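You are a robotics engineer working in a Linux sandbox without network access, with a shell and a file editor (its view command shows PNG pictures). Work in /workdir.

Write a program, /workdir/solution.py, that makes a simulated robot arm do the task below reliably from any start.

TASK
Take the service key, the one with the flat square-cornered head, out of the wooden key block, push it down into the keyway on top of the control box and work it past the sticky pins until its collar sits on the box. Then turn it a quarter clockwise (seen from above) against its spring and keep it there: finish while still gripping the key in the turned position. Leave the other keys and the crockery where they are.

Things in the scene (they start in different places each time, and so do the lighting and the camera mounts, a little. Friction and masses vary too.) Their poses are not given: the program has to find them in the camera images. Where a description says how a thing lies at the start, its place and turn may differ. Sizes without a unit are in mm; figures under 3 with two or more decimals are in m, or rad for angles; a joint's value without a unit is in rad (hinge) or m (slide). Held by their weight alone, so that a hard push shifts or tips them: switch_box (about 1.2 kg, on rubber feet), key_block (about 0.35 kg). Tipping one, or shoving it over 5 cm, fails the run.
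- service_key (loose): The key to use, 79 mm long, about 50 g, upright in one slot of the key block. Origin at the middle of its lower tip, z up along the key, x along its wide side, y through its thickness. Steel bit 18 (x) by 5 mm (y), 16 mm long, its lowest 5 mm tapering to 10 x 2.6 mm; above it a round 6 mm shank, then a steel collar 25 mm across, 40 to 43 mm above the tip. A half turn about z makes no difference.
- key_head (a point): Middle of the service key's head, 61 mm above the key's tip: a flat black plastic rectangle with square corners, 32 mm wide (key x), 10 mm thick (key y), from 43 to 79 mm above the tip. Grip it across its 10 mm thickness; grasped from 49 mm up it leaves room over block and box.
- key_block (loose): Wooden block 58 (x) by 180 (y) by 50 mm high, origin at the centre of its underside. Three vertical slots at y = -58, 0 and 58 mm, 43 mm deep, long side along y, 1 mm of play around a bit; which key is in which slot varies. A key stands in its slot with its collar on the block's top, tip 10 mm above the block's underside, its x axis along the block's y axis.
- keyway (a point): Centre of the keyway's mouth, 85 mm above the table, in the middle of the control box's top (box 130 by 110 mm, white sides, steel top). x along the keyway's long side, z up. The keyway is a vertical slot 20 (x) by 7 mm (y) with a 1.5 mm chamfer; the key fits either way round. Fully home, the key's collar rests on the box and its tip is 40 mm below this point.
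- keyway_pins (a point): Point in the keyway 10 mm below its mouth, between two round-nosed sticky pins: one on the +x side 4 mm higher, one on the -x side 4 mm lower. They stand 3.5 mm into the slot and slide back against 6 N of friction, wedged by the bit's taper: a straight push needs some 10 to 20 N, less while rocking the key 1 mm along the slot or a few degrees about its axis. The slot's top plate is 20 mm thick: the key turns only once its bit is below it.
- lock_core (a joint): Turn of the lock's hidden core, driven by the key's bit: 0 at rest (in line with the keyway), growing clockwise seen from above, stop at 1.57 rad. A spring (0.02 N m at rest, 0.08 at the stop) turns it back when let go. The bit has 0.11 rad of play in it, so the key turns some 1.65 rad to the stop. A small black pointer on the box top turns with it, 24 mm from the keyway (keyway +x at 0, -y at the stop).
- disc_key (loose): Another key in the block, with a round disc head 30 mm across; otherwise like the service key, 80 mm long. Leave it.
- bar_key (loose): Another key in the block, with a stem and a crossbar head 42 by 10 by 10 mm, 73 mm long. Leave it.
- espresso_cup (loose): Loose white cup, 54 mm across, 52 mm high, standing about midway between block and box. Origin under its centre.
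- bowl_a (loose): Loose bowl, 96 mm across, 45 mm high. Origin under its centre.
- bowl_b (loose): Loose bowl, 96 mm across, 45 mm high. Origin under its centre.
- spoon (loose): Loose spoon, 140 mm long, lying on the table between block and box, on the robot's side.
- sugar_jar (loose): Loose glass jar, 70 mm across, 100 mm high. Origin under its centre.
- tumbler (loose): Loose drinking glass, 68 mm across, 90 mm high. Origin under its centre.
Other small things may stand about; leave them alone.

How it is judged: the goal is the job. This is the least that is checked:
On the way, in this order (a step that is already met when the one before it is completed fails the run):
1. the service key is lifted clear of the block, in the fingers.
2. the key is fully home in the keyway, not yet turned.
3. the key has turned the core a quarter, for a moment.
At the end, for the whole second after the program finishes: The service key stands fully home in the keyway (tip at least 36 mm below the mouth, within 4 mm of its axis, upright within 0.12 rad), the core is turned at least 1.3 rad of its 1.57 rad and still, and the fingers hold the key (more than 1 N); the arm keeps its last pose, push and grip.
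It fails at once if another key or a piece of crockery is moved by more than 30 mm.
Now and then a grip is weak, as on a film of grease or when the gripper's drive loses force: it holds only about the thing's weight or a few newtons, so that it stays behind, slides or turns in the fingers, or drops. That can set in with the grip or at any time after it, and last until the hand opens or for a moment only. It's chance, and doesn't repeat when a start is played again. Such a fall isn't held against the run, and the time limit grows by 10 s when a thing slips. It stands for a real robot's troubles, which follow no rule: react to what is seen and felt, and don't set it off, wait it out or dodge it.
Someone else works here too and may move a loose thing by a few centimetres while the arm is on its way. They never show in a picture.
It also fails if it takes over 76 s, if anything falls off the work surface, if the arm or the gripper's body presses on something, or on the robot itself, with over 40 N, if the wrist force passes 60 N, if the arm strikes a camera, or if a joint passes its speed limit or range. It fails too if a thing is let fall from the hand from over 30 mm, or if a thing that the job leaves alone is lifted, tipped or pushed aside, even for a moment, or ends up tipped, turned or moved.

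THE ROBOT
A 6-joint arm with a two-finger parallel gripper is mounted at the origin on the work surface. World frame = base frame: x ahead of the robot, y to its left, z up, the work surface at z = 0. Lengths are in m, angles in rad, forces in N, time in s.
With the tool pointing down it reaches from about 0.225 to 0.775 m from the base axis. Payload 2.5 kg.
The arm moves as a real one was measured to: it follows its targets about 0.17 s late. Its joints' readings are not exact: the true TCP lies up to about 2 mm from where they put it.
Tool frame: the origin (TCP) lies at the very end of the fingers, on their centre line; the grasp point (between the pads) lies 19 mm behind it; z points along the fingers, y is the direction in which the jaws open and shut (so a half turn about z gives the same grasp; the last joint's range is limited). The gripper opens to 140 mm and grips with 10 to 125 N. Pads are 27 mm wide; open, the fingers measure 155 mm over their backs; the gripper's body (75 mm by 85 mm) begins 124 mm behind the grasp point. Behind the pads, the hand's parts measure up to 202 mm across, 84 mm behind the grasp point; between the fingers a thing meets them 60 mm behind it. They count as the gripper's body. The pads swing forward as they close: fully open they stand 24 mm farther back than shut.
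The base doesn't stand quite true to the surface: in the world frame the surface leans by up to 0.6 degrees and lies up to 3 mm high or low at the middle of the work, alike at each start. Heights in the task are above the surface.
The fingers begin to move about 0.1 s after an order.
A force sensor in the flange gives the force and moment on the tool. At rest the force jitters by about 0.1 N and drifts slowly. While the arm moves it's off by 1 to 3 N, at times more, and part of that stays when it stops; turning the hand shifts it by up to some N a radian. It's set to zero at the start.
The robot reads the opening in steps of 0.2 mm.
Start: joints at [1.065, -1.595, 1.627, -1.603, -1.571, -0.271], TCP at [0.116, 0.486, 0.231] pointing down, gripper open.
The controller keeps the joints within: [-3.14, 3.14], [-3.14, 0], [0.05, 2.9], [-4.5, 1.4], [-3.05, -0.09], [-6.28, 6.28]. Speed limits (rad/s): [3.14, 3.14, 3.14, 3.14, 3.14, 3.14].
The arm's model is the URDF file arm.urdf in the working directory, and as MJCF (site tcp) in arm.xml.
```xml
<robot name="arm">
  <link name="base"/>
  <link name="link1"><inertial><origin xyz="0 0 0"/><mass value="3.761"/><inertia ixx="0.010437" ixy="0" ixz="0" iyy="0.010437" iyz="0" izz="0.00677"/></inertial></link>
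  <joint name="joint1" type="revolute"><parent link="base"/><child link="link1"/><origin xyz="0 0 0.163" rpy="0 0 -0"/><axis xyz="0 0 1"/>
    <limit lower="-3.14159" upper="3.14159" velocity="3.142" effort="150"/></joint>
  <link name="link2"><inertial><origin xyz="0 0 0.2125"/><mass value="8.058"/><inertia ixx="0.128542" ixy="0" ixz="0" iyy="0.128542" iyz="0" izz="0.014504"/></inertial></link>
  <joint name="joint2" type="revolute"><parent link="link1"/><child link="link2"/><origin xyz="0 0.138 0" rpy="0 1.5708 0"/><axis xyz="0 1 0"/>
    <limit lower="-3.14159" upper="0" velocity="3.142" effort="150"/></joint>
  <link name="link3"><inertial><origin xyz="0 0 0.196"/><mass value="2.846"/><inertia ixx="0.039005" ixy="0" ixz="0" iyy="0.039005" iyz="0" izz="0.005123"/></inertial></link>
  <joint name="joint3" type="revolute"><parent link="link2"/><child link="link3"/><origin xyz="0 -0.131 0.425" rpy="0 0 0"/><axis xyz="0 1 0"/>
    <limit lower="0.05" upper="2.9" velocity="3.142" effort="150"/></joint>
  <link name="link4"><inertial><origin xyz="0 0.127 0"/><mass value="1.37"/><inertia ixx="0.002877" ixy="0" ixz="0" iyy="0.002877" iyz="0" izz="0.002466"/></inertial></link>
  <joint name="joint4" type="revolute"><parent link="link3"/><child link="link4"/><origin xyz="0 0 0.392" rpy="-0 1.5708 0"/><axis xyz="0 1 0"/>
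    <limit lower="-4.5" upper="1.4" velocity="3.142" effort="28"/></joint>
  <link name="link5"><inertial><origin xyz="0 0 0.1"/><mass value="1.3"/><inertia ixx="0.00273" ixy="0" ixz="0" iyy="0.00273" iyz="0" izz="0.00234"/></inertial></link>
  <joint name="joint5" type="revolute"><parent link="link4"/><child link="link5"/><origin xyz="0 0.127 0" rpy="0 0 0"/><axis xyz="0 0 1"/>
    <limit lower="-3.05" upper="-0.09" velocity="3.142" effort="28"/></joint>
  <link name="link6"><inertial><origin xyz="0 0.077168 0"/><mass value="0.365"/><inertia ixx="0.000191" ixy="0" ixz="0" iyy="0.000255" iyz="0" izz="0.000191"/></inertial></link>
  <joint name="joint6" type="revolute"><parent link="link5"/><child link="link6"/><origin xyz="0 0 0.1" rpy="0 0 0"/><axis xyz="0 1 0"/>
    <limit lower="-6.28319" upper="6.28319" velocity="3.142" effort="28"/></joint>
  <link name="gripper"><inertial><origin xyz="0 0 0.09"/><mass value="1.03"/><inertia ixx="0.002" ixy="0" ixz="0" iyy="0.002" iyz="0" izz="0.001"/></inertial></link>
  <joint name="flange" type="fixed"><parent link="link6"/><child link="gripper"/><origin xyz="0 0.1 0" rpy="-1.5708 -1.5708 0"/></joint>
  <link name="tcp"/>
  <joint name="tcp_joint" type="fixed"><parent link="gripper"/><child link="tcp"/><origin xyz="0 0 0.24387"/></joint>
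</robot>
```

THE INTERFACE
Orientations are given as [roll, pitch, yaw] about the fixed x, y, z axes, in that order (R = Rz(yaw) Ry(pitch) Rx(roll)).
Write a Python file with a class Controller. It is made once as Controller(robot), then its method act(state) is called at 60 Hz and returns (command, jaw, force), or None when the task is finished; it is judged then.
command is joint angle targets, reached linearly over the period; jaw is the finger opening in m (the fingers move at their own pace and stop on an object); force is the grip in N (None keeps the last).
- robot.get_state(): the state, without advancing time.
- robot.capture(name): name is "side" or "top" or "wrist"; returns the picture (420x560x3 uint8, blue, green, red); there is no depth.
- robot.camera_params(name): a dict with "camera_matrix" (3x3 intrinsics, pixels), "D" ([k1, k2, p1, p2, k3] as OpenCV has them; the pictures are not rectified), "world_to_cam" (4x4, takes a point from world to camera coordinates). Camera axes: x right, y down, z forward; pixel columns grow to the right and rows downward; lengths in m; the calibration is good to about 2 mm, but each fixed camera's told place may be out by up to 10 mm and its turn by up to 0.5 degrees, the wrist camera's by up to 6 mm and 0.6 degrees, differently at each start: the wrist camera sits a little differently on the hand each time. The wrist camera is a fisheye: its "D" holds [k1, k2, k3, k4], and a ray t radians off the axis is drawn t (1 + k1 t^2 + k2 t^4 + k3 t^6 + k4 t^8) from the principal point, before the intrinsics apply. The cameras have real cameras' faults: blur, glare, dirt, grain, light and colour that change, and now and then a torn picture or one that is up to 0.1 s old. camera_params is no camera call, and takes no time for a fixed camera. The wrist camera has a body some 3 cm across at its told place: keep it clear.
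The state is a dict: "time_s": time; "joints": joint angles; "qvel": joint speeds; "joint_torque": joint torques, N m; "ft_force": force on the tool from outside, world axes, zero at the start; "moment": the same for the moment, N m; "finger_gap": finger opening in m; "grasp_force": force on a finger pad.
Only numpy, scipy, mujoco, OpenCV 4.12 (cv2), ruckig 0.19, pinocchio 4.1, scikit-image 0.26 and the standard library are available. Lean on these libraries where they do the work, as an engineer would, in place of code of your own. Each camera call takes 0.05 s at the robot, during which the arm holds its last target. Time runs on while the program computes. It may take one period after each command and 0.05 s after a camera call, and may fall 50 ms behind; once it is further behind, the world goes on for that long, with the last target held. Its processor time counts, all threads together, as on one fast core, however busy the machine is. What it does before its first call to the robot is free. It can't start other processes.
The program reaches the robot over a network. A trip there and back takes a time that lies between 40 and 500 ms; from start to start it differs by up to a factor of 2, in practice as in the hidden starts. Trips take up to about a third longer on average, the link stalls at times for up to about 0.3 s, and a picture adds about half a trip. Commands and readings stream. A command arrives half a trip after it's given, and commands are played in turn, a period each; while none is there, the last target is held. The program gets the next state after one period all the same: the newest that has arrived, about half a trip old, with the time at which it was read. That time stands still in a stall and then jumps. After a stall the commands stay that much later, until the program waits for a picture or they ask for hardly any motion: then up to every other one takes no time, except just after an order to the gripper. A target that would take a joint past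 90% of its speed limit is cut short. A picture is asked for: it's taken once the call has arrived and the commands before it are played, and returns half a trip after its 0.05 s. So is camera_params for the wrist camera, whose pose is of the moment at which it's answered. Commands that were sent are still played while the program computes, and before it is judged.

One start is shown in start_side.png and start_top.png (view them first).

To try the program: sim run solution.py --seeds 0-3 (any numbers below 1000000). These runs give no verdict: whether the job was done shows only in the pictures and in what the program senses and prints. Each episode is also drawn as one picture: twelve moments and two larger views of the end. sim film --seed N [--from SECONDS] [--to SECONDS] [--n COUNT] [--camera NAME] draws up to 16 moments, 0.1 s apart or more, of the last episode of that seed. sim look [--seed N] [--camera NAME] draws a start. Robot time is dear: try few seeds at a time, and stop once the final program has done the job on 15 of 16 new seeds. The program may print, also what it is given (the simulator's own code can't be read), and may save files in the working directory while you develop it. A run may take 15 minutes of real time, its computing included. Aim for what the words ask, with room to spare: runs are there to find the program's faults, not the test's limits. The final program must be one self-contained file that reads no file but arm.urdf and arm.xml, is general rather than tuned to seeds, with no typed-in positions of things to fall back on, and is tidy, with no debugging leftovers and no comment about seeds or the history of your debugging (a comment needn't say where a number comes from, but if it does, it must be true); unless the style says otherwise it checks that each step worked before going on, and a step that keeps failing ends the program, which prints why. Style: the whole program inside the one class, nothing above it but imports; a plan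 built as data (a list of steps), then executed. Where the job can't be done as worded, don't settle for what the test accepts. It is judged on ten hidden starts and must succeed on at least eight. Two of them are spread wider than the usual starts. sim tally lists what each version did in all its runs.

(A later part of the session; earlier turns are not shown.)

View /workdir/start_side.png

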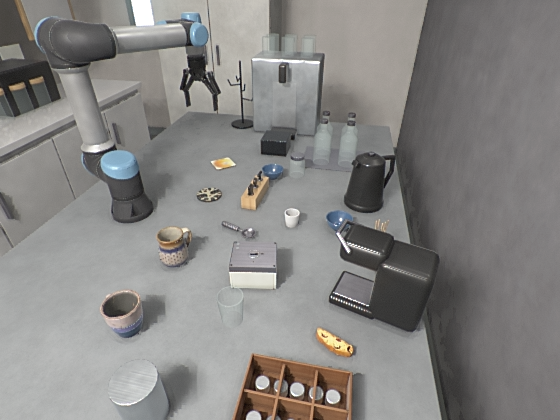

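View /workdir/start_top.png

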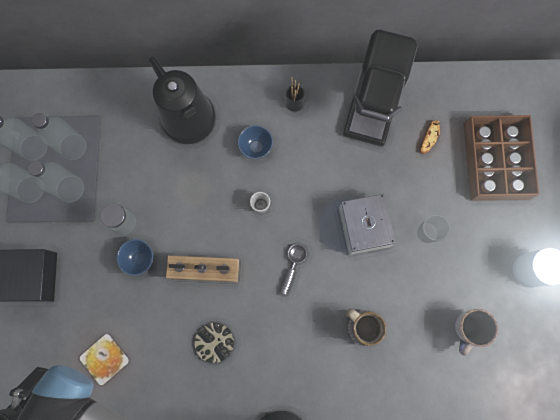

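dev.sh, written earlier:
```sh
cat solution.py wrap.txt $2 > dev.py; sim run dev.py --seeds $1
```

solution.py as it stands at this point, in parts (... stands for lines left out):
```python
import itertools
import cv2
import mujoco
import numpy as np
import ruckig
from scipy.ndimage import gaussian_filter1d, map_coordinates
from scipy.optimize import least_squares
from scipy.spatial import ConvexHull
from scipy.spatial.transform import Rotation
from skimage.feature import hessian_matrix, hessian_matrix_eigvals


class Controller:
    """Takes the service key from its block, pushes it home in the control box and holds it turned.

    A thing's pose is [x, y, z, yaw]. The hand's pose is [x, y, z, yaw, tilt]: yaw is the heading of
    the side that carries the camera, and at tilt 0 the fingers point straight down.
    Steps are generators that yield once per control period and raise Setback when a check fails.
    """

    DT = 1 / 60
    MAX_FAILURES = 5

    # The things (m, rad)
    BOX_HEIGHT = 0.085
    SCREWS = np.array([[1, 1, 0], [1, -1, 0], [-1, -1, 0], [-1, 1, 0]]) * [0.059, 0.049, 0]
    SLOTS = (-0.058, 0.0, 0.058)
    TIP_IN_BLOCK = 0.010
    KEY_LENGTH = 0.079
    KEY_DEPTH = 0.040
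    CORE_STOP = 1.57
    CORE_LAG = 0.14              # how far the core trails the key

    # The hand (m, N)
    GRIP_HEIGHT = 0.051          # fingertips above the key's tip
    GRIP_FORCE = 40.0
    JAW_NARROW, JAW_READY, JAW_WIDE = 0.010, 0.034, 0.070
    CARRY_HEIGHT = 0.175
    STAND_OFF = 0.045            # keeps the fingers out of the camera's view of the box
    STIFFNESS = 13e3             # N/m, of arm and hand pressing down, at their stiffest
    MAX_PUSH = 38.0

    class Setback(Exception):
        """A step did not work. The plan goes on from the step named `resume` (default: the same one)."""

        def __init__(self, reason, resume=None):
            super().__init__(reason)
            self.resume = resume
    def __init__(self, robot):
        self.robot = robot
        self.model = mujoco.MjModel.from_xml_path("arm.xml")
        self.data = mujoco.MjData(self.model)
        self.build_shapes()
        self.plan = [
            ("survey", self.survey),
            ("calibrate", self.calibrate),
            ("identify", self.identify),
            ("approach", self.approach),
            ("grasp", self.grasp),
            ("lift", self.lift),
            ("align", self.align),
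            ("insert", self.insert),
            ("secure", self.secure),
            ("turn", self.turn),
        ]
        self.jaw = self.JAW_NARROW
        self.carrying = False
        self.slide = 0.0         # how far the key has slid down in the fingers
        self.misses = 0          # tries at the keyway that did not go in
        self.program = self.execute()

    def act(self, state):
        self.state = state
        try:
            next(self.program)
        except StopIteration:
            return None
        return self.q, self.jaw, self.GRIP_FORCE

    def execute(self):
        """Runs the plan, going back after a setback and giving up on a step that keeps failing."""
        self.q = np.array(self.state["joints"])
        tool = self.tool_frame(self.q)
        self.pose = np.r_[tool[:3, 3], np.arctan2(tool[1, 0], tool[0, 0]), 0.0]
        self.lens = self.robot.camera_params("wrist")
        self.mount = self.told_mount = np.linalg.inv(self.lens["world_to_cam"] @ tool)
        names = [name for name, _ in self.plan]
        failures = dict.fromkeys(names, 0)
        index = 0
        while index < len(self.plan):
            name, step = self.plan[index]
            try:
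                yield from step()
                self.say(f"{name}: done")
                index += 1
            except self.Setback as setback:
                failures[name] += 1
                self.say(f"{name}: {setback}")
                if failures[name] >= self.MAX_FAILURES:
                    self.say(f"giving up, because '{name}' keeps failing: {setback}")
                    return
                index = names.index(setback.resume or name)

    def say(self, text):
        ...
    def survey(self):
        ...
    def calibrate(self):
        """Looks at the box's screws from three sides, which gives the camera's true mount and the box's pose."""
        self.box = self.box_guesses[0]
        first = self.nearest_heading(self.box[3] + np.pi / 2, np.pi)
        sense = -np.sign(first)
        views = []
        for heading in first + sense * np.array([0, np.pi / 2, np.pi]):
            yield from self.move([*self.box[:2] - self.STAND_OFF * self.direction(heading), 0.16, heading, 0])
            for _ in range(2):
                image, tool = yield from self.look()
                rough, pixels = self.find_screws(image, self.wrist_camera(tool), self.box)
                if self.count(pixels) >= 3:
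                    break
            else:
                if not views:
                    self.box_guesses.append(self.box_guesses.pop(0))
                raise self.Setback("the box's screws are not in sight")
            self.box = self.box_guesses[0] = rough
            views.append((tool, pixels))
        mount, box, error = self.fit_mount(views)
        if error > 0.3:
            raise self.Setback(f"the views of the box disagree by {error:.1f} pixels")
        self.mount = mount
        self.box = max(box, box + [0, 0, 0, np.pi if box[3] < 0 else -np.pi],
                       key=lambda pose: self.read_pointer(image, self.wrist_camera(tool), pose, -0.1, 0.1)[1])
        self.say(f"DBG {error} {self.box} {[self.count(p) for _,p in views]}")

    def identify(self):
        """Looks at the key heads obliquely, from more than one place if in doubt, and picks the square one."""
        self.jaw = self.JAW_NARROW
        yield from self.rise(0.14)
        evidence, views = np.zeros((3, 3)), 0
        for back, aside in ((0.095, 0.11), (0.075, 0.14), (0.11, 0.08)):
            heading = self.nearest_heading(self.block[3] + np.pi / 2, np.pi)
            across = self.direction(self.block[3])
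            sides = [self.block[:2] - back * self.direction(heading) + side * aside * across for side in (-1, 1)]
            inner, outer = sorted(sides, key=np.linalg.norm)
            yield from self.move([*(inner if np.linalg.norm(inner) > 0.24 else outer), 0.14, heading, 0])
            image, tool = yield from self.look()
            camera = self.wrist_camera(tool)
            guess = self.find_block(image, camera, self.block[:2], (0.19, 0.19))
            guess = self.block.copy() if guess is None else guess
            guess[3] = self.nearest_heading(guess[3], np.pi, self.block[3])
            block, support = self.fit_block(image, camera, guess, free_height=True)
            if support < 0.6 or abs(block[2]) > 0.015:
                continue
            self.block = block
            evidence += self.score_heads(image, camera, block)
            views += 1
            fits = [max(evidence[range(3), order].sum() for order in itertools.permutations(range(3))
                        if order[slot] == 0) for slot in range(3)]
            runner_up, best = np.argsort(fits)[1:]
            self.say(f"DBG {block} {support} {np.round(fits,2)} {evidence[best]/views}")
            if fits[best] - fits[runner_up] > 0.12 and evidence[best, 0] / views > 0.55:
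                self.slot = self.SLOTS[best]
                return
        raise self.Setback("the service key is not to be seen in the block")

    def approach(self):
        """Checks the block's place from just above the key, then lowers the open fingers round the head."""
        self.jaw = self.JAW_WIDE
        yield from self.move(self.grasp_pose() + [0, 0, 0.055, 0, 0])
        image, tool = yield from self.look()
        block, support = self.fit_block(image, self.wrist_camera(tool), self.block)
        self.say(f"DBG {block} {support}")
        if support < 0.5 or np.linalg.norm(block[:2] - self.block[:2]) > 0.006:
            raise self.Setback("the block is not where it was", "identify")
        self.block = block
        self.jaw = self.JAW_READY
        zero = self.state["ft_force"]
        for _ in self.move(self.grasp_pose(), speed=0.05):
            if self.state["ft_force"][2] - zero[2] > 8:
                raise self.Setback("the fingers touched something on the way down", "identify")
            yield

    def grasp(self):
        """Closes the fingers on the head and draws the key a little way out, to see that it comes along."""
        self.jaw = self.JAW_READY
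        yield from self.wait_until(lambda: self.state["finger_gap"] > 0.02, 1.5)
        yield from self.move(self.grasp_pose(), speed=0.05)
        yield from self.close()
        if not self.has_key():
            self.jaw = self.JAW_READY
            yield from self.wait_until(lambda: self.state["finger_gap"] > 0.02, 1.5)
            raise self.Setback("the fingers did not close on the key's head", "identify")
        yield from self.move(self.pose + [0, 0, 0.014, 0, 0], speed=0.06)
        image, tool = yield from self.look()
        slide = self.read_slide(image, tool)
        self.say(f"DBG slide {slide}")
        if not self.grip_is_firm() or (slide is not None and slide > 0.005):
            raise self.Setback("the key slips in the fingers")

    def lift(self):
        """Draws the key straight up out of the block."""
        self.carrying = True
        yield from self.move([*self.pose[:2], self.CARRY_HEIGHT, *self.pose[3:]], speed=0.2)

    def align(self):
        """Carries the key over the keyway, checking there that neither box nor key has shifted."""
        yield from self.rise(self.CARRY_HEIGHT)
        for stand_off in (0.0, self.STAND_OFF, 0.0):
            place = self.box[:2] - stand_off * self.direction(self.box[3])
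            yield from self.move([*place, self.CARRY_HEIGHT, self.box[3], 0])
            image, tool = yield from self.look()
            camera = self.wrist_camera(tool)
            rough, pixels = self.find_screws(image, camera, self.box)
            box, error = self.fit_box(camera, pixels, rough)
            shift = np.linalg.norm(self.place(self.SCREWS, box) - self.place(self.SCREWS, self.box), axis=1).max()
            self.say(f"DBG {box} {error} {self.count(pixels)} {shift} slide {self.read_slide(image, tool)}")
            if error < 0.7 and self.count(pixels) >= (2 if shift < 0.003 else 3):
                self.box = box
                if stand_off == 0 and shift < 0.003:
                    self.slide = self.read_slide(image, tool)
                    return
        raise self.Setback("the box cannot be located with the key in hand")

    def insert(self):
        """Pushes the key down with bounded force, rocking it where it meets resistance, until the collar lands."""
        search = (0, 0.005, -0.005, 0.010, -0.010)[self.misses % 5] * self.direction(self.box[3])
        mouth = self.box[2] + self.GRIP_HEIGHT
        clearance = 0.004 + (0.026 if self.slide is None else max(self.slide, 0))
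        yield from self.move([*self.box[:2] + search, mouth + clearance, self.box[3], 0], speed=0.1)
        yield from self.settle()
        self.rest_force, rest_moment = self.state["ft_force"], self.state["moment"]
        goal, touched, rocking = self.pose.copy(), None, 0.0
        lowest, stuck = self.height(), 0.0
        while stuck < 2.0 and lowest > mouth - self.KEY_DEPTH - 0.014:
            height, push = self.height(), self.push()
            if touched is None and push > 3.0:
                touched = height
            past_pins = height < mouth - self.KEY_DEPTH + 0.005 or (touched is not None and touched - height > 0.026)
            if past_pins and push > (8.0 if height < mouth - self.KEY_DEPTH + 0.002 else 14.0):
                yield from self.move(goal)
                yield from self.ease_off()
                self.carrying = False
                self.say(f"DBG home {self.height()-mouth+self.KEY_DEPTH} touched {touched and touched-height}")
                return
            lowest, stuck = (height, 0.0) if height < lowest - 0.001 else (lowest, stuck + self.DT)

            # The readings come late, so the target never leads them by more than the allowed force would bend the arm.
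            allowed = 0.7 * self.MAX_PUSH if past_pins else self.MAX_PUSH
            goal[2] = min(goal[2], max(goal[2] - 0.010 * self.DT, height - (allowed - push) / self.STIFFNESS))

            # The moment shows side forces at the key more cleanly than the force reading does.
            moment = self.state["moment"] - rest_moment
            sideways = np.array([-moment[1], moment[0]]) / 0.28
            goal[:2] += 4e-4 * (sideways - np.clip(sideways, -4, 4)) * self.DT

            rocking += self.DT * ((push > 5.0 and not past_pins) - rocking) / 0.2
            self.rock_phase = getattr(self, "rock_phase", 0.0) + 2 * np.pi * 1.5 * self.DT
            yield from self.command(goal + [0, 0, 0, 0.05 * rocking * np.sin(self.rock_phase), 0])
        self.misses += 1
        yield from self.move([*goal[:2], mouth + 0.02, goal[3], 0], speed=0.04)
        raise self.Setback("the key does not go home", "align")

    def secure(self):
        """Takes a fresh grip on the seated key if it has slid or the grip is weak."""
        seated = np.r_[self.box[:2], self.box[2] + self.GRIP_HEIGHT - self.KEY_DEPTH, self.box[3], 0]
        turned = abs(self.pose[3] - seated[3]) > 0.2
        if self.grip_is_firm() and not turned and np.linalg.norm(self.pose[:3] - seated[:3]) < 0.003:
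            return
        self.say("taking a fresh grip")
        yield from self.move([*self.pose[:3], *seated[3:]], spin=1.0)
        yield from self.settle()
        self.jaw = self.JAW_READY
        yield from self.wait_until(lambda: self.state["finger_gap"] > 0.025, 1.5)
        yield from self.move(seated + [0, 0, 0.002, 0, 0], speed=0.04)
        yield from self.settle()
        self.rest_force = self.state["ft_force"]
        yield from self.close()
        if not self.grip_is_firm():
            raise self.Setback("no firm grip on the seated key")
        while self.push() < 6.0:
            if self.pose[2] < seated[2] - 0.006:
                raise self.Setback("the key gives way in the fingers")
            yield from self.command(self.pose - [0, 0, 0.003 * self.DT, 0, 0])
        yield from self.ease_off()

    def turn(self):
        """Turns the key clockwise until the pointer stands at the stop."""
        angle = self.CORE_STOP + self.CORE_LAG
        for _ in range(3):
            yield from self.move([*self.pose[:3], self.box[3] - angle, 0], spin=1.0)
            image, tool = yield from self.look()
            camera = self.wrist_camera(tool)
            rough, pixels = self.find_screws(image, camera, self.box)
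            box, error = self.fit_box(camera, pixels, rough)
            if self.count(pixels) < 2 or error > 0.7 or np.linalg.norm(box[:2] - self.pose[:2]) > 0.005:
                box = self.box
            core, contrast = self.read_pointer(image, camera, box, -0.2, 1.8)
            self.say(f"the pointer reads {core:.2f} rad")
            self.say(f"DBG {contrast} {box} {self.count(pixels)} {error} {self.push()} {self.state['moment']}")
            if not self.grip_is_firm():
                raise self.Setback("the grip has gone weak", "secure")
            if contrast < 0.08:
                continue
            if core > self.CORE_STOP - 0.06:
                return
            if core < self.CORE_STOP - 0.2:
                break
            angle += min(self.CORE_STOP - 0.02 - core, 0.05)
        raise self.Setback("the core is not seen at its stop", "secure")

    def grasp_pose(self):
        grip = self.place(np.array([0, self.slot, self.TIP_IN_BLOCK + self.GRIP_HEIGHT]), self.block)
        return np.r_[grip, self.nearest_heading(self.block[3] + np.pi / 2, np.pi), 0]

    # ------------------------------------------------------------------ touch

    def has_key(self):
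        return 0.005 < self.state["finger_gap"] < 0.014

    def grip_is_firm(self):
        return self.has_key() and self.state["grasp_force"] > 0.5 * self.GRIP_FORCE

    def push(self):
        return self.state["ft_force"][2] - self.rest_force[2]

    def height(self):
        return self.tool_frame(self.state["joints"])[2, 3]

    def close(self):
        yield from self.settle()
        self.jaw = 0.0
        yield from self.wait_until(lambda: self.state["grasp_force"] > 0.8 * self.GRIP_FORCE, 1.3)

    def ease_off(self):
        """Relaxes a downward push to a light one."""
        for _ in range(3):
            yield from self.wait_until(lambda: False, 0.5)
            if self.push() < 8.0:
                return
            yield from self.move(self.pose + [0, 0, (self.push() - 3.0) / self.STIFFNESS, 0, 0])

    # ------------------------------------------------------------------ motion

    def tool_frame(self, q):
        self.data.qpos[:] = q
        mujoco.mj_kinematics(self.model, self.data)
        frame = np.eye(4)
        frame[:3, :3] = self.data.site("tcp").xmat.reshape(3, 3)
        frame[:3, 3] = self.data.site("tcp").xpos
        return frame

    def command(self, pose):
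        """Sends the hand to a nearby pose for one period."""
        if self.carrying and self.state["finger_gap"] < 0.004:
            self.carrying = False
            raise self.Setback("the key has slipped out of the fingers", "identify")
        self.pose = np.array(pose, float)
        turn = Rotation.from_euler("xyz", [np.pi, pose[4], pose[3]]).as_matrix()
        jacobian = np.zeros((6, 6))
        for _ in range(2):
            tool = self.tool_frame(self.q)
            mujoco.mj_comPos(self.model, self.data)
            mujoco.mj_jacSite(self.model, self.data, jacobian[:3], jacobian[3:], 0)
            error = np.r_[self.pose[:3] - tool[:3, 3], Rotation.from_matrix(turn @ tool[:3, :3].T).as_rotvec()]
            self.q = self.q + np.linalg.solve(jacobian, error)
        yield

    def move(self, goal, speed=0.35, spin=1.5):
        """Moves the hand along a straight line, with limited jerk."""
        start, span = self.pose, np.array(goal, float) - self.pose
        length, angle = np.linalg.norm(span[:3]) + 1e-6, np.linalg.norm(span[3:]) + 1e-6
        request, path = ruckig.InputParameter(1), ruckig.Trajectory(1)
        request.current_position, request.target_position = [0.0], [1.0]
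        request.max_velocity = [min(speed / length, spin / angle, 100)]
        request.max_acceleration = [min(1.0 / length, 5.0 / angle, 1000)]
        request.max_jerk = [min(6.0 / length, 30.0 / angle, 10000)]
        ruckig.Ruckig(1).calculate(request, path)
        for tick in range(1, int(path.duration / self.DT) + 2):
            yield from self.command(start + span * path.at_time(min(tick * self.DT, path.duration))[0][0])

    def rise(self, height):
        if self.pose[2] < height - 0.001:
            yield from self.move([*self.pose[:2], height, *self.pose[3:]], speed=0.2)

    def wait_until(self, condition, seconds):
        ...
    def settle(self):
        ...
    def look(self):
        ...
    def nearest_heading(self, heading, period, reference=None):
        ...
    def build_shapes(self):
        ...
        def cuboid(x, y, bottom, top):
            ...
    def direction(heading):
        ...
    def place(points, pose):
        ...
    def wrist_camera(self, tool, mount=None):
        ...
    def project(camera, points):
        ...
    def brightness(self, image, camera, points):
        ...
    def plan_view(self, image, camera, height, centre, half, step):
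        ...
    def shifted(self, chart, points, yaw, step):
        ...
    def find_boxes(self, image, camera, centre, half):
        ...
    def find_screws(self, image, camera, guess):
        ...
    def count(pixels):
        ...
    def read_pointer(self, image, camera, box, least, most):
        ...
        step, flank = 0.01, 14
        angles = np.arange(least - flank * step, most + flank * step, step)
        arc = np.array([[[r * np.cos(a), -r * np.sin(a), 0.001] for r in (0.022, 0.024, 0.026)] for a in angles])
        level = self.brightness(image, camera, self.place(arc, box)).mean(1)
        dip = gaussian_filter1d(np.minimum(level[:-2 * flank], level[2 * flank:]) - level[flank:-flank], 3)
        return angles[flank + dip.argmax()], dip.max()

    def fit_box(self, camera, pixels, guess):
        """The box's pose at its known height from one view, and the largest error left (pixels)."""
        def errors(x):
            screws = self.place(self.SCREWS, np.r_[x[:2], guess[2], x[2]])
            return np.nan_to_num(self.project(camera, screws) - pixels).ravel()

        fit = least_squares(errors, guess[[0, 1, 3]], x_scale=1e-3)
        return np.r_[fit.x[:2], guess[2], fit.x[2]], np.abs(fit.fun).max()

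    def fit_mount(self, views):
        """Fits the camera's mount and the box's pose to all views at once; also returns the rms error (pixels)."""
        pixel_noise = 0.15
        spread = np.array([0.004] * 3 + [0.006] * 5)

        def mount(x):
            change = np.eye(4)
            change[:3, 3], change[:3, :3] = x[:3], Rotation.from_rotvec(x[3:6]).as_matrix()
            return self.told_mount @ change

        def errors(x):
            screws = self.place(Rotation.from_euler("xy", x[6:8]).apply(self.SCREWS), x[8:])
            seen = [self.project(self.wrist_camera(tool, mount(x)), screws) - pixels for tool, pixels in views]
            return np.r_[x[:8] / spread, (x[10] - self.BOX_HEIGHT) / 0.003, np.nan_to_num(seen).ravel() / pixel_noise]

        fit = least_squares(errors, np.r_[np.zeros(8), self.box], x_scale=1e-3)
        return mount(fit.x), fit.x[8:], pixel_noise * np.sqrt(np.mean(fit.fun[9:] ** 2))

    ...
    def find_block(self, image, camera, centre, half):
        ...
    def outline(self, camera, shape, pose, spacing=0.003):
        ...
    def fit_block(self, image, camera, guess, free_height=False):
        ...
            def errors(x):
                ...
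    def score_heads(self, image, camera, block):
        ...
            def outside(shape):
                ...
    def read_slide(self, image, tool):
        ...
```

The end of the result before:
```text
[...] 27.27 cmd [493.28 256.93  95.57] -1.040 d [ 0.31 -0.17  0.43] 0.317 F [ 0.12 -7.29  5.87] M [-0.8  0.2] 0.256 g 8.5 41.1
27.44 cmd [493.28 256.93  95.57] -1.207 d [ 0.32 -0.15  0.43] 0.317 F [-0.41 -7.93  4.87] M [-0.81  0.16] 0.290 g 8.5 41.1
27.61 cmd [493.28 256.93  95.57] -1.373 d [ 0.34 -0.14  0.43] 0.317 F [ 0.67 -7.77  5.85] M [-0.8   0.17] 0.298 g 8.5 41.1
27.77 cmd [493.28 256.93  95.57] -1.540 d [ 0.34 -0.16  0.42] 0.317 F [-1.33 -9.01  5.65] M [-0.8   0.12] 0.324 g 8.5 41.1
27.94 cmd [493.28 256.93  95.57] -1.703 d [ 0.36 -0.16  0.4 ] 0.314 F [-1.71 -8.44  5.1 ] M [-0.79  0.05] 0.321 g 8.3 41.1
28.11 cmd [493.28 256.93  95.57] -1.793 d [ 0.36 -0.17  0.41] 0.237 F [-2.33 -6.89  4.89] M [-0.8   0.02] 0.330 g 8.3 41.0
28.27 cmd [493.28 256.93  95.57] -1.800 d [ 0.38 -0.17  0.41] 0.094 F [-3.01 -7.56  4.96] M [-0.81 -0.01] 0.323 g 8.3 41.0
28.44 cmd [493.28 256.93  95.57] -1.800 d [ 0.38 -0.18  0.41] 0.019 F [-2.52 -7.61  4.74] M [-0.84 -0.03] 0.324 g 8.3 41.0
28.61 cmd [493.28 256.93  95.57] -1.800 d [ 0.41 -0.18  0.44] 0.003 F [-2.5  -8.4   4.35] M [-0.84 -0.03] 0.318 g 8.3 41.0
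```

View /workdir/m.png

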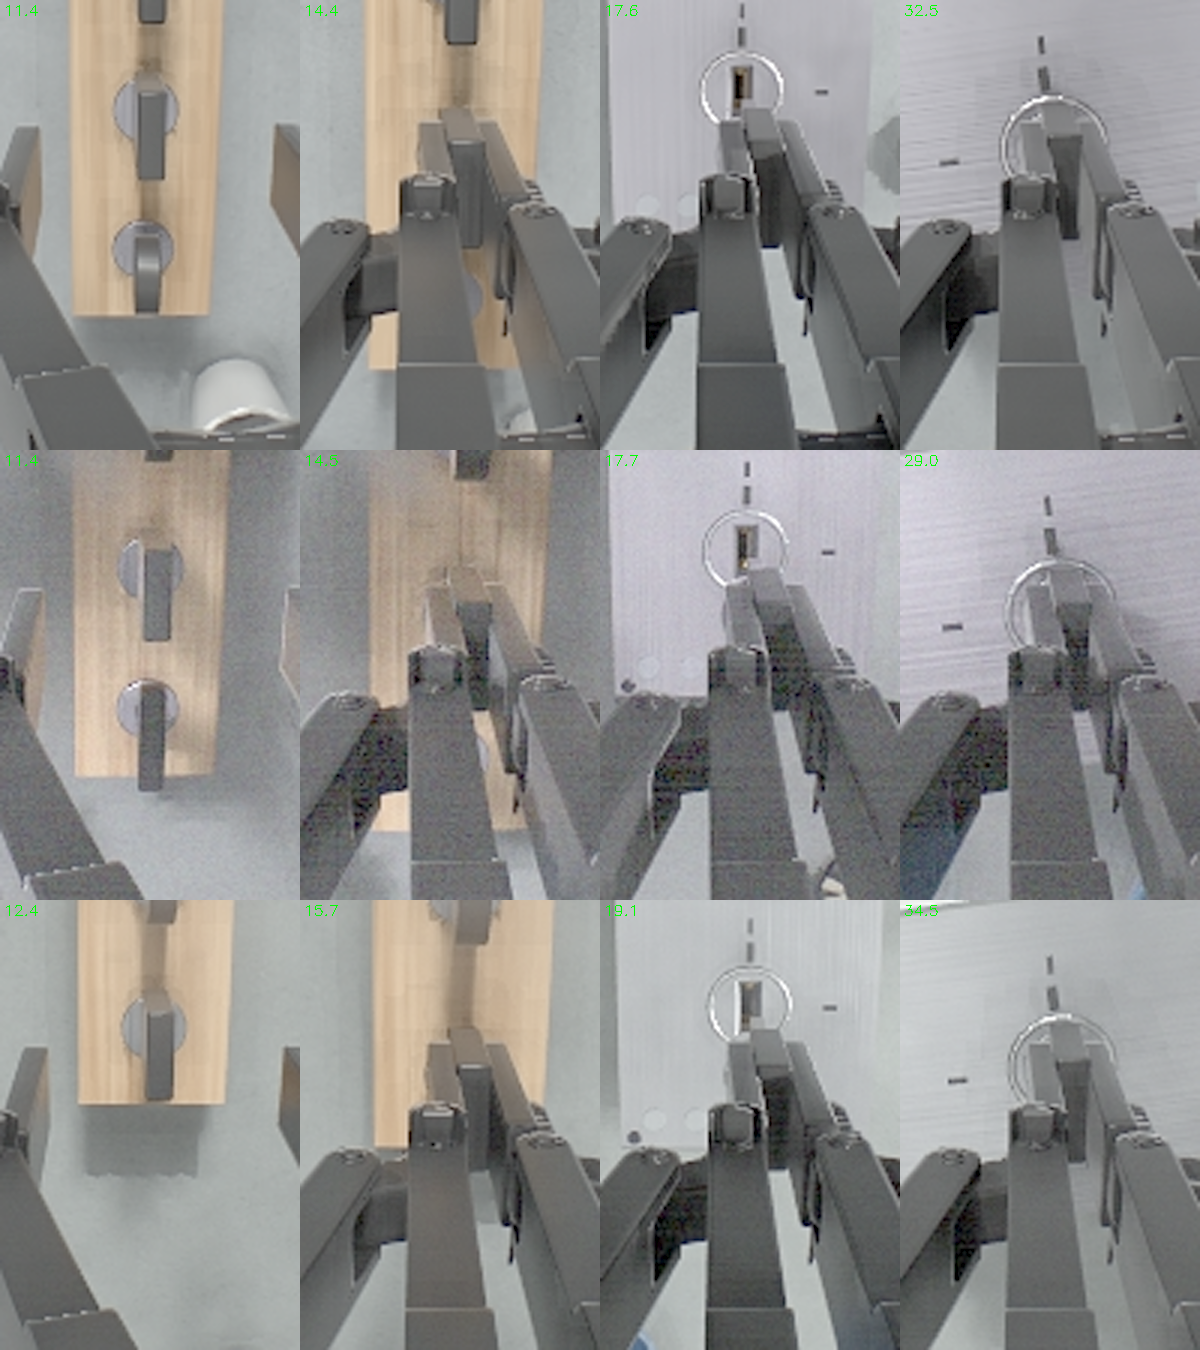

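```bash
cd /workdir; cat > gs.py <<'E'
import pickle,glob,numpy as np,sys
for f in sys.argv[1:]:
    d=pickle.load(open(f,'rb'));last=None;o=[]
    for st,pose,q,jaw in d['log']:
        if jaw>0: continue
        v=(st['finger_gap']*1e3,st['grasp_force'])
        if v[0]<12 and (last is None or abs(v[1]-last[1])>4 or abs(v[0]-last[0])>.5): o.append('%.2f:%.1f/%.0f'%(st['time_s'],*v));last=v
    print(f[-12:],' '.join(o[:24]))
E
python3 gs.py data/r_* old/r_*
```

```text
1462.454.pkl 13.39:9.7/4 13.41:8.3/40
1462.455.pkl 15.51:11.7/0 15.53:8.5/40
1462.531.pkl 13.41:9.7/5 13.43:8.6/40 13.81:8.8/34 13.91:9.0/29 22.95:9.2/25 25.27:9.2/30 25.35:9.2/34 25.57:9.2/38 25.60:9.4/33 26.25:9.4/29 26.33:9.4/24 26.60:9.2/29 28.20:9.7/4 28.22:8.3/41
1462.548.pkl 15.22:9.7/5 15.23:8.5/41
1563.660.pkl 13.22:9.7/5 13.23:8.5/40
1565.037.pkl 15.65:9.7/4 15.67:8.3/40
1568.610.pkl 13.94:11.7/0 13.96:8.5/41
1580.722.pkl 14.54:9.7/5 14.56:8.5/40 29.92:9.5/4 29.93:8.3/41
1082.641.pkl 17.65:11.5/0 17.67:8.5/41
1082.728.pkl 17.31:11.5/0 17.32:8.3/41
1082.744.pkl 17.71:11.5/0 17.73:8.3/40
1082.749.pkl 16.10:9.5/6 16.12:8.5/41
```

```bash
cd /workdir; cat > edit2.py <<'E'
s=open('solution.py').read()
a=s.index('    def identify(self):');b=s.index('    # ------------------------------------------------------------------ motion')
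s=s[:a]+'''    def identify(self):
        """Looks at the key heads obliquely, from more than one place if in doubt, and picks the square one."""
        yield from self.rise(self.LOOK_HEIGHT)
        self.jaw = self.JAW_NARROW
        evidence, views = np.zeros((3, 3)), 0
        for back, aside in ((0.095, 0.11), (0.075, 0.14), (0.11, 0.08)):
            heading = self.nearest_heading(self.block[3] + np.pi / 2, np.pi)
            behind = self.block[:2] - back * self.direction(heading)
            across = aside * self.direction(self.block[3])
            inner, outer = sorted((behind - across, behind + across), key=np.linalg.norm)
            yield from self.move([*(inner if np.linalg.norm(inner) > 0.24 else outer), self.LOOK_HEIGHT, heading])
            image, tool = yield from self.look()
            camera = self.wrist_camera(tool)
            guess = self.find_block(image, camera, self.block[:2], (0.19, 0.19))
            guess = self.block.copy() if guess is None else guess
            guess[3] = self.nearest_heading(guess[3], np.pi, self.block[3])
            block, support = self.fit_block(image, camera, guess, free_height=True)
            if support < 0.6 or abs(block[2]) > 0.015:
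                continue
            self.block = block
            evidence += self.score_heads(image, camera, block)
            views += 1
            fits = [max(evidence[range(3), order].sum() for order in itertools.permutations(range(3))
                        if order[slot] == 0) for slot in range(3)]
            runner_up, best = np.argsort(fits)[1:]
            self.say(f"DBG {block} {support:.2f} {np.round(fits,2)} {evidence[best]/views}")
            clear = fits[best] - fits[runner_up] > 0.12 and evidence[best, 0] / views > 0.55
            if clear and self.slot in (None, self.SLOTS[best]):
                self.slot = self.SLOTS[best]
                return
        raise self.Setback("the service key is not to be seen in the block")

    def approach(self):
        """Checks the block's place from just above the key, then lowers the open fingers round the head."""
        above = self.grasp_pose() + [0, 0, 0.05, 0]
        yield from self.rise(above[2])
        self.jaw = self.JAW_WIDE
        yield from self.move(above)
        image, tool = yield from self.look()
        block, support = self.fit_block(image, self.wrist_camera(tool), self.block)
        self.say(f"DBG {block} {support:.2f}")
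        if support < 0.5 or np.linalg.norm(block[:2] - self.block[:2]) > 0.006:
            raise self.Setback("the block is not where it was", "identify")
        self.block = block
        self.jaw = self.JAW_READY
        self.tare()
        for _ in self.move(self.grasp_pose(), speed=0.04):
            if self.push() > 8.0:
                raise self.Setback("the fingers touched something on the way down", "identify")
            yield

    def grasp(self):
        """Grips the head and draws the key a little way out, to see that it comes along."""
        seated = self.pose[2]
        yield from self.close()
        if not self.has_key():
            yield from self.release()
            raise self.Setback("the fingers did not close on the key's head", "identify")
        yield from self.move(self.pose + [0, 0, 0.014, 0], speed=0.06)
        slide = self.read_slide(*(yield from self.look()))
        self.say(f"DBG slide {slide}")
        if not self.grip_is_firm() or (slide is not None and abs(slide) > 0.006):
            self.tare()
            yield from self.press(seated, expected=self.pose[2])
            yield from self.release()
            raise self.Setback("the grip on the key is not sound", "approach")

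    def lift(self):
        """Draws the key straight up out of the block. From here on every period checks that it is still held."""
        self.carrying = True
        yield from self.rise(self.CARRY_HEIGHT)

    def align(self):
        """Carries the key over the keyway, and sees there whether the box or the key has shifted."""
        yield from self.rise(self.CARRY_HEIGHT)
        for stand_off in (0.0, self.STAND_OFF, 0.0):
            place = self.box[:2] - stand_off * self.direction(self.box[3])
            yield from self.move([*place, self.CARRY_HEIGHT, self.box[3]])
            image, tool = yield from self.look()
            seen, shift = self.update_box(image, tool)
            self.say(f"DBG {self.box} {seen} {shift} slide {self.read_slide(image, tool)}")
            if seen and stand_off == 0 and shift < 0.003:
                self.slide = self.read_slide(image, tool)
                return
        raise self.Setback("the box cannot be located with the key in hand")

    def insert(self):
        """Pushes the key into the keyway and past the pins until its collar lands on the box."""
        home = self.home_pose()
        search = next(self.searches) * self.direction(home[3])
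        slide = self.MAX_SLIDE if self.slide is None else max(self.slide, 0.0)
        start = home + [*search, self.KEY_DEPTH + slide + 0.004, 0]
        yield from self.move(start, speed=0.1)
        yield from self.settle()
        self.tare()
        landed = yield from self.press(home[2] - 0.014, expected=home[2])
        if not landed:
            slide = self.read_slide(*(yield from self.look()))
            self.say(f"DBG stalled {self.height()-home[2]} {slide}")
            if slide is None or abs(self.height() - slide - home[2]) > 0.010:
                yield from self.move([*self.pose[:2], *start[2:]], speed=0.04)
                raise self.Setback("the key does not go home", "align")
        self.say(f"DBG home {self.height()-home[2]}")
        self.carrying = False

    def secure(self):
        """Takes a fresh grip on the seated key if it has slid in the fingers or the grip has been weak."""
        offset = self.pose - self.home_pose()
        if self.grip_is_firm() and np.linalg.norm(offset[:3]) < 0.004 and abs(offset[3]) < 0.2:
            return
        self.say("taking a fresh grip")
        yield from self.move([*self.pose[:3], self.box[3]], spin=1.0)
        yield from self.release()
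        self.update_box(*(yield from self.look()))
        home = self.home_pose()
        yield from self.move(home + [0, 0, 0.002, 0], speed=0.04)
        yield from self.settle()
        self.tare()
        yield from self.close()
        if not self.grip_is_firm():
            raise self.Setback("no firm grip on the seated key")
        if not (yield from self.press(home[2] - 0.004, expected=home[2])):
            raise self.Setback("the key gives way in the fingers")

    def turn(self):
        """Turns the key clockwise until the pointer stands at the stop."""
        angle = self.CORE_STOP + self.CORE_LAG
        for _ in range(3):
            yield from self.move([*self.pose[:3], self.box[3] - angle], spin=1.0)
            image, tool = yield from self.look()
            self.update_box(image, tool)
            core, contrast = self.read_pointer(image, self.wrist_camera(tool), self.box, -0.2, 1.8)
            self.say(f"DBG {contrast:.2f} {self.box} {self.push():.1f} {self.state['moment']}")
            if not self.grip_is_firm():
                raise self.Setback("the grip has gone weak", "secure")
            if contrast < 0.1:
                raise self.Setback("the pointer cannot be read")
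            self.say(f"the pointer reads {core:.2f} rad")
            if core > self.CORE_STOP - 0.06:
                return
            if core < self.CORE_STOP - 0.2:
                break
            angle += 0.04
        raise self.Setback("the core has not reached its stop", "secure")

    def grasp_pose(self):
        """The hand's pose on the key while that stands in the block."""
        grip = self.place(np.array([0, self.slot, self.TIP_IN_BLOCK + self.GRIP_HEIGHT]), self.block)
        return np.r_[grip, self.nearest_heading(self.block[3] + np.pi / 2, np.pi)]

    def home_pose(self):
        """The hand's pose on the key when that is home and unturned, with the camera on the pointer's side."""
        return self.box + [0, 0, self.GRIP_HEIGHT - self.KEY_DEPTH, 0]

    # ------------------------------------------------------------------ touch

    def has_key(self):
        return 0.005 < self.state["finger_gap"] < 0.014

    def grip_is_firm(self):
        """True while the pads press on the head as hard as ordered, and have not had to be tightened."""
        return self.has_key() and self.grip == self.GRIP_FORCE and self.state["grasp_force"] > 0.85 * self.grip

    def watch_grip(self):
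        """While the key is carried: tightens a grip that weakens, and notices when the key is gone."""
        if self.state["finger_gap"] < 0.004:
            self.carrying = False
            raise self.Setback("the key has slipped out of the fingers", "identify")
        if self.grip == self.GRIP_FORCE and not self.grip_is_firm():
            self.say("the grip weakens: tightening it")
            self.grip = self.TIGHT_GRIP_FORCE

    def close(self):
        yield from self.settle()
        self.jaw, self.grip = 0.0, self.GRIP_FORCE
        yield from self.wait_until(self.grip_is_firm, 1.3)

    def release(self):
        yield from self.settle()
        self.jaw = self.JAW_READY
        yield from self.wait_until(lambda: self.state["finger_gap"] > 0.8 * self.JAW_READY, 1.5)

    def tare(self):
        self.rest_force, self.rest_moment = self.state["ft_force"], self.state["moment"]

    def push(self):
        return self.state["ft_force"][2] - self.rest_force[2]

    def height(self):
        return self.tool_frame(self.state["joints"])[2, 3]

    def press(self, floor, expected):
        """Lowers the key with bounded force, at most to `floor`, and ends with only a light push.

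        Above the `expected` landing height, resistance is worked through by pushing and rocking.
        Returns True if the key landed at or below that height, False if it stuck or met nothing.
        """
        goal, rocking, landed = self.pose.copy(), 0.0, False
        lowest, progress_time = self.height(), self.state["time_s"]
        for tick in itertools.count():
            height, push = self.height(), self.push()
            if height < lowest - 0.001:
                lowest, progress_time = height, self.state["time_s"]
            landed = height < expected + 0.002 and push > 7.0
            if landed or height < floor + 0.0005 or self.state["time_s"] > progress_time + 2.0:
                break

            # Readings come late, so the force is bounded by how far the target may lead the arm.
            near = height < expected + 0.004
            lead = (0.55 if near else 1.0) * self.MAX_PUSH / self.STIFFNESS
            descent = 0.010 * np.clip(1 - push / (0.8 * self.MAX_PUSH), 0, 1) * self.DT
            goal[2] = min(goal[2], max(goal[2] - descent, height - lead, floor))

            # Give way to side forces; the moment shows them more cleanly than the force reading does.
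            moment = self.state["moment"] - self.rest_moment
            sideways = np.array([-moment[1], moment[0]]) / self.SENSOR_TO_KEY
            goal[:2] += 4e-4 * (sideways - np.clip(sideways, -4, 4)) * self.DT

            rocking += (float(push > 5.0 and not near) - rocking) * self.DT / 0.2
            yield from self.command(goal + [0, 0, 0, 0.05 * rocking * np.sin(3 * np.pi * tick * self.DT)])
        yield from self.move(goal)
        for _ in range(3):
            yield from self.wait_until(lambda: False, 0.5)
            if self.push() < 8.0:
                break
            yield from self.move(self.pose + [0, 0, (self.push() - 3.0) / self.STIFFNESS, 0])
        return landed

'''+s[b:]
def rep(a,b):
    global s
    assert a in s,a
    s=s.replace(a,b)
rep('''        if self.carrying and self.state["finger_gap"] < 0.004:
            self.carrying = False
            raise self.Setback("the key has slipped out of the fingers", "identify")
''','''        if self.carrying:
            self.watch_grip()
''')
rep('''    A thing's pose is [x, y, z, yaw]. The hand's pose is [x, y, z, yaw, tilt]: yaw is the heading of
    the side that carries the camera, and at tilt 0 the fingers point straight down.
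''','''    Poses are [x, y, z, yaw]. The hand always points down; its yaw is the heading of its camera side.
''')
rep("[np.pi, pose[4], pose[3]]","[np.pi, 0, pose[3]]")
rep("np.arctan2(tool[1, 0], tool[0, 0]), 0.0]","np.arctan2(tool[1, 0], tool[0, 0])]")
rep("np.linalg.norm(span[3:])","abs(span[3])")
rep("height, *self.pose[3:]]","height, self.pose[3]]")
rep("0.16, heading, 0])","self.CARRY_HEIGHT, heading])")
rep("return self.q, self.jaw, self.GRIP_FORCE","return self.q, self.jaw, self.grip")
rep('''    GRIP_FORCE = 40.0
''','''    MAX_SLIDE = 0.026            # of the key down through the fingers, before it falls
    GRIP_FORCE, TIGHT_GRIP_FORCE = 40.0, 100.0
''')
rep("    CARRY_HEIGHT = 0.175\n","    LOOK_HEIGHT, CARRY_HEIGHT = 0.140, 0.170\n")
rep("    MAX_PUSH = 38.0\n","    MAX_PUSH = 35.0\n    SENSOR_TO_KEY = 0.28\n")
rep('''        self.jaw = self.JAW_NARROW
        self.carrying = False
        self.slide = 0.0         # how far the key has slid down in the fingers
        self.misses = 0          # tries at the keyway that did not go in
''','''        self.jaw, self.grip = self.JAW_NARROW, self.GRIP_FORCE
        self.carrying = False
        self.slot = None
        self.searches = itertools.cycle((0.0, 0.0, 0.006, -0.006, 0.012))  # along the keyway, try by try
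''')
a=s.index('    def fit_box(');b=s.index('    def fit_mount(')
s=s[:a]+'''    def update_box(self, image, tool):
        """Refits the box's place and yaw from one view. Returns whether it was seen, and how far it had shifted.

        Two screws are enough to confirm the box where it was; believing that it has moved takes three.
        """
        camera = self.wrist_camera(tool)
        rough, pixels = self.find_screws(image, camera, self.box)

        def errors(x):
            screws = self.place(self.SCREWS, np.r_[x[:2], self.box[2], x[2]])
            return np.nan_to_num(self.project(camera, screws) - pixels).ravel()

        fit = least_squares(errors, rough[[0, 1, 3]], x_scale=1e-3)
        box = np.r_[fit.x[:2], self.box[2], fit.x[2]]
        shift = np.linalg.norm(self.place(self.SCREWS, box) - self.place(self.SCREWS, self.box), axis=1).max()
        seen = np.abs(fit.fun).max() < 0.7 and self.count(pixels) >= (2 if shift < 0.003 else 3)
        if seen:
            self.box = box
        return seen, shift

'''+s[b:]
open('solution.py','w').write(s)
E
python3 edit2.py; mv data/r_* old
cat > inj.txt <<'E'

import os
Logged = Controller
class Controller(Logged):
    def __init__(s, robot):
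        super().__init__(robot); s.done=set()
        for k in range(4):
            try: os.mkdir(f'data/lock{k}'); s.mode=k; break
            except FileExistsError: pass
        print('MODE',s.mode)
    def once(s,k):
        if k in s.done: return False
        s.done.add(k); return True
    def grasp_pose(s):
        p=super().grasp_pose()
        if s.mode==1: p[2]+=.014      # key hangs 14 mm low
        return p
    def grasp(s):
        if s.mode==1: s.read_slide=lambda *a: 0.0
        if s.mode==2 and s.once('g'): s.weak=(s.state['time_s']+1.0, s.state['time_s']+4)
        yield from super().grasp()
        if s.mode==1: del s.read_slide
    def approach(s):
        if s.mode==0 and s.once('a'): s.block=s.block+[.02,.025,0,.1]
        yield from super().approach()
    def align(s):
        if s.mode==0 and s.once('b'): s.box=s.box+[-.025,.02,0,-.12]
        if s.mode==3 and s.once('b'): s.drop=s.state['time_s']+.9
        yield from super().align()
    def insert(s):
        if s.mode==0 and s.once('c'): s.box=s.box+[0,.009,0,0]
        if s.mode==2 and s.once('c'): s.box=s.box+[.004,.0025,0,0]
        yield from super().insert()
    def turn(s):
        if s.mode==2 and s.once('t'): s.weak=(s.state['time_s']+.5, s.state['time_s']+4)
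        yield from super().turn()
    def act(s,st):
        r=super().act(st)
        if r is None: return r
        q,j,f=r;w=getattr(s,'weak',(0,0));t=st['time_s']
        if w[0]<t<w[1]: f=10
        if 0<t-getattr(s,'drop',1e9)<.3: j=.02
        return q,j,f
E
bash dev.sh 12-15 inj.txt
```

```text
seed 12: ran (49.47 s, 0.29 s of it while the program computed)
  peaks (forces smoothed over 0.04 s; joint_speed as a share of its limit): {'wrist_N': 31.52, 'joint_speed': 0.6}
  printed:
    MODE 0
    data/r_1799221855.395.pkl
    [  0.1 s] survey: done
    [  8.4 s] DBG 0.07682448206552113 [ 0.5259 -0.1302  0.0862 -0.2355] [np.int64(4), np.int64(4), np.int64(4)]
    [  8.4 s] calibrate: done
    [ 11.2 s] DBG [ 0.4512  0.3217 -0.0004  2.8971] 0.90 [2.   2.46 2.21] [0.7631 0.6905 0.566 ]
    [ 11.2 s] identify: done
    [ 12.8 s] DBG [ 0.4601  0.3593 -0.0004  2.901 ] 0.63
    [ 12.8 s] approach: the block is not where it was
    [ 14.9 s] DBG [ 0.4511  0.3217 -0.0005  2.8973] 0.90 [1.91 2.39 2.16] [0.7411 0.678  0.5437]
    [ 14.9 s] identify: done
    [ 16.6 s] DBG [ 0.4521  0.3236 -0.0005  2.8998] 0.88
    [ 18.0 s] approach: done
    [ 19.7 s] DBG slide -0.0009999999999999887
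    [ 19.7 s] grasp: done
    [ 20.5 s] lift: done
    [ 23.0 s] DBG [ 0.5257 -0.1299  0.0862 -0.2345] True 0.04012237133799389 slide -0.0009999999999999887
    [ 24.2 s] DBG [ 0.5258 -0.13    0.0862 -0.2355] True 0.00021920005530360814 slide 0.00900000000000002
    [ 25.5 s] DBG [ 0.526  -0.1297  0.0862 -0.2328] True 0.0005675558124060394 slide -0.0009999999999999887
    [ 25.5 s] align: done
    [ 32.5 s] DBG stalled 0.03661065271825878 -0.0009999999999999887
    [ 32.9 s] insert: the key does not go home
    [ 34.1 s] DBG [ 0.526  -0.1207  0.0862 -0.2328] False 0.009085449703402821 slide -0.0009999999999999887
    [ 35.4 s] DBG [ 0.5257 -0.1301  0.0862 -0.2348] True 0.009518189341065957 slide -0.0009999999999999887
    [ 36.6 s] DBG [ 0.526  -0.1296  0.0862 -0.2337] True 0.0006649951893074793 slide -0.0009999999999999887
    [ 36.6 s] align: done
    [ 45.2 s] DBG home -0.0031179311466799364
    [ 45.2 s] insert: done
    [ 45.2 s] secure: done
    [ 48.0 s] DBG 0.72 [ 0.526  -0.1306  0.0862 -0.2375] 6.2 [-0.867   0.7039  0.1308]
    [ 48.0 s] the pointer reads 1.55 rad
    [ 48.0 s] turn: done
seed 13: ran (38.82 s, 0.31 s of it while the program computed)
  peaks (forces smoothed over 0.04 s; joint_speed as a share of its limit): {'wrist_N': 3.47, 'joint_speed': 0.66}; upsets: ['switch_box was moved 32 mm at 2.9 s']
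  printed:
    MODE 3
    data/r_1799221855.659.pkl
    [  0.1 s] survey: done
    [  8.6 s] DBG 0.08531953346310304 [ 0.5188 -0.2604  0.0858 -0.175 ] [np.int64(3), np.int64(4), np.int64(4)]
    [  8.6 s] calibrate: done
    [ 11.2 s] DBG [0.5606 0.1542 0.0001 2.8351] 0.95 [2.05 2.4  2.63] [0.8802 0.7678 0.5893]
    [ 11.2 s] identify: done
    [ 12.8 s] DBG [0.5627 0.1554 0.0001 2.8348] 0.85
    [ 14.3 s] approach: done
    [ 15.9 s] DBG slide 0.0025000000000000144
    [ 15.9 s] grasp: done
    [ 16.8 s] lift: done
    [ 17.9 s] the grip weakens: tightening it
    [ 18.3 s] align: the key has slipped out of the fingers
    [ 20.4 s] DBG [0.5622 0.1544 0.0004 2.8335] 0.97 [1.64 1.83 1.93] [0.1457 0.1688 0.1409]
    [ 21.6 s] DBG [0.562  0.1541 0.0006 2.8315] 0.96 [2.89 3.34 3.51] [-0.027   0.0303 -0.036 ]
    [ 22.9 s] DBG [0.5625 0.1543 0.     2.8337] 0.93 [4.58 5.22 5.5 ] [0.0561 0.1062 0.0459]
    [ 22.9 s] identify: the service key is not to be seen in the block
    [ 24.2 s] DBG [0.5621 0.1543 0.0003 2.8334] 0.98 [1.64 1.83 1.94] [0.1562 0.1751 0.1427]
    [ 25.4 s] DBG [0.5619 0.1541 0.0006 2.8316] 0.96 [2.88 3.34 3.52] [-0.0196  0.0356 -0.0325]
    [ 26.7 s] DBG [0.5625 0.1543 0.0001 2.8337] 0.94 [4.58 5.24 5.51] [0.0624 0.1108 0.0491]
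    [ 26.7 s] identify: the service key is not to be seen in the block
    [ 27.8 s] DBG [0.5621 0.1543 0.0004 2.8333] 0.98 [1.64 1.83 1.93] [0.1539 0.1747 0.1407]
    [ 29.0 s] DBG [0.562  0.1541 0.0006 2.8314] 0.96 [2.88 3.34 3.52] [-0.0193  0.0362 -0.0325]
    [ 30.3 s] DBG [0.5625 0.1543 0.0001 2.8335] 0.94 [4.58 5.24 5.51] [0.0623 0.1112 0.0489]
    [ 30.3 s] identify: the service key is not to be seen in the block
    [ 31.4 s] DBG [0.5621 0.1543 0.0004 2.8333] 0.98 [1.63 1.83 1.93] [0.1549 0.1745 0.1424]
    [ 32.5 s] DBG [0.5619 0.1541 0.0005 2.8315] 0.96 [2.88 3.35 3.52] [-0.0191  0.0365 -0.0312]
    [ 33.8 s] DBG [0.5625 0.1543 0.0001 2.8335] 0.94 [4.58 5.24 5.51] [0.0626 0.1114 0.0501]
    [ 33.8 s] identify: the service key is not to be seen in the block
    [ 34.9 s] DBG [0.5621 0.1543 0.0003 2.8337] 0.98 [1.63 1.83 1.93] [0.154  0.1734 0.1414]
    [ 36.1 s] DBG [0.562  0.1541 0.0006 2.8314] 0.96 [2.88 3.34 3.52] [-0.0211  0.0343 -0.0332]
    [ 37.4 s] DBG [ 0.5626  0.1543 -0.      2.8336] 0.93 [4.58 5.23 5.51] [0.0611 0.11   0.0484]
    [ 37.4 s] identify: the service key is not to be seen in the block
    [ 37.4 s] giving up, because 'identify' keeps failing: the service key is not to be seen in the block
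seed 14: ran (39.62 s, 0.28 s of it while the program computed)
  peaks (forces smoothed over 0.04 s; joint_speed as a share of its limit): {'wrist_N': 24.52, 'joint_speed': 0.61}
  printed:
    MODE 1
    data/r_1799221855.544.pkl
    [  0.1 s] survey: done
    [  9.0 s] DBG 0.0790235158635484 [ 0.6346 -0.1099  0.0852  0.2439] [np.int64(4), np.int64(4), np.int64(4)]
    [  9.0 s] calibrate: done
    [ 11.4 s] DBG [ 0.4794  0.1101 -0.0017  0.118 ] 0.98 [2.08 2.45 2.63] [0.8815 0.811  0.6263]
    [ 11.4 s] identify: done
    [ 13.0 s] DBG [ 0.4794  0.1106 -0.0017  0.1215] 0.88
    [ 14.4 s] approach: done
    [ 16.4 s] DBG slide 0.0
    [ 16.4 s] grasp: done
    [ 17.1 s] lift: done
    [ 19.6 s] DBG [ 0.6345 -0.1095  0.0852  0.2448] True 0.0004653187439493352 slide 0.014000000000000025
    [ 19.6 s] align: done
    [ 31.6 s] DBG stalled 0.011538106228767803 0.014000000000000025
    [ 31.6 s] DBG home 0.011538106228767803
    [ 31.6 s] insert: done
    [ 31.6 s] taking a fresh grip
    [ 35.2 s] secure: done
    [ 38.1 s] DBG 0.68 [ 0.635  -0.1102  0.0852  0.2433] 7.0 [-0.6705  0.7394  0.1171]
    [ 38.1 s] the pointer reads 1.56 rad
    [ 38.1 s] turn: done
seed 15: ran (45.65 s, 0.28 s of it while the program computed)
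  peaks (forces smoothed over 0.04 s; joint_speed as a share of its limit): {'wrist_N': 27.22, 'joint_speed': 0.51}
  printed:
    MODE 2
    data/r_1799221855.579.pkl
    [  0.1 s] survey: done
    [  8.2 s] DBG 0.06940626777124256 [ 0.5509  0.2966  0.0866 -0.3279] [np.int64(4), np.int64(4), np.int64(4)]
    [  8.2 s] calibrate: done
    [ 11.0 s] DBG [ 0.5737 -0.2476 -0.0033  3.0353] 1.00 [2.02 2.53 2.25] [0.8305 0.7218 0.6006]
    [ 11.0 s] identify: done
    [ 12.8 s] DBG [ 0.5742 -0.247  -0.0033  3.0396] 0.88
    [ 14.2 s] approach: done
    [ 16.2 s] DBG slide 0.0005000000000000126
    [ 16.2 s] grasp: done
    [ 17.1 s] lift: done
    [ 20.0 s] DBG [ 0.5512  0.2971  0.0866 -0.3263] True 0.0007108602342676067 slide 0.0005000000000000126
    [ 20.0 s] align: done
    [ 26.7 s] DBG stalled 0.03728066250429689 0.0005000000000000126
    [ 27.1 s] insert: the key does not go home
    [ 28.4 s] DBG [ 0.5552  0.2996  0.0866 -0.3263] False 0.004871308216548435 slide 0.0005000000000000126
    [ 29.9 s] DBG [ 0.5508  0.2967  0.0866 -0.3269] True 0.005342211509514512 slide 0.0005000000000000126
    [ 31.3 s] DBG [ 0.5512  0.2969  0.0866 -0.3264] True 0.0004968505351653705 slide 0.0005000000000000126
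    [ 31.3 s] align: done
    [ 41.2 s] DBG home -0.002410896166965895
    [ 41.2 s] insert: done
    [ 41.2 s] secure: done
    [ 44.2 s] DBG 0.48 [ 0.5514  0.2961  0.0866 -0.3291] 6.6 [-0.8468  0.7319  0.0258]
    [ 44.2 s] the pointer reads 1.55 rad
    [ 44.2 s] turn: done
seed 12 drawn, picture: /workdir/pics/film_28_12.png
seed 13 drawn, picture: /workdir/pics/film_28_13.png
seed 14 drawn, picture: /workdir/pics/film_28_14.png
seed 15 drawn, picture: /workdir/pics/film_28_15.png
4 run
```

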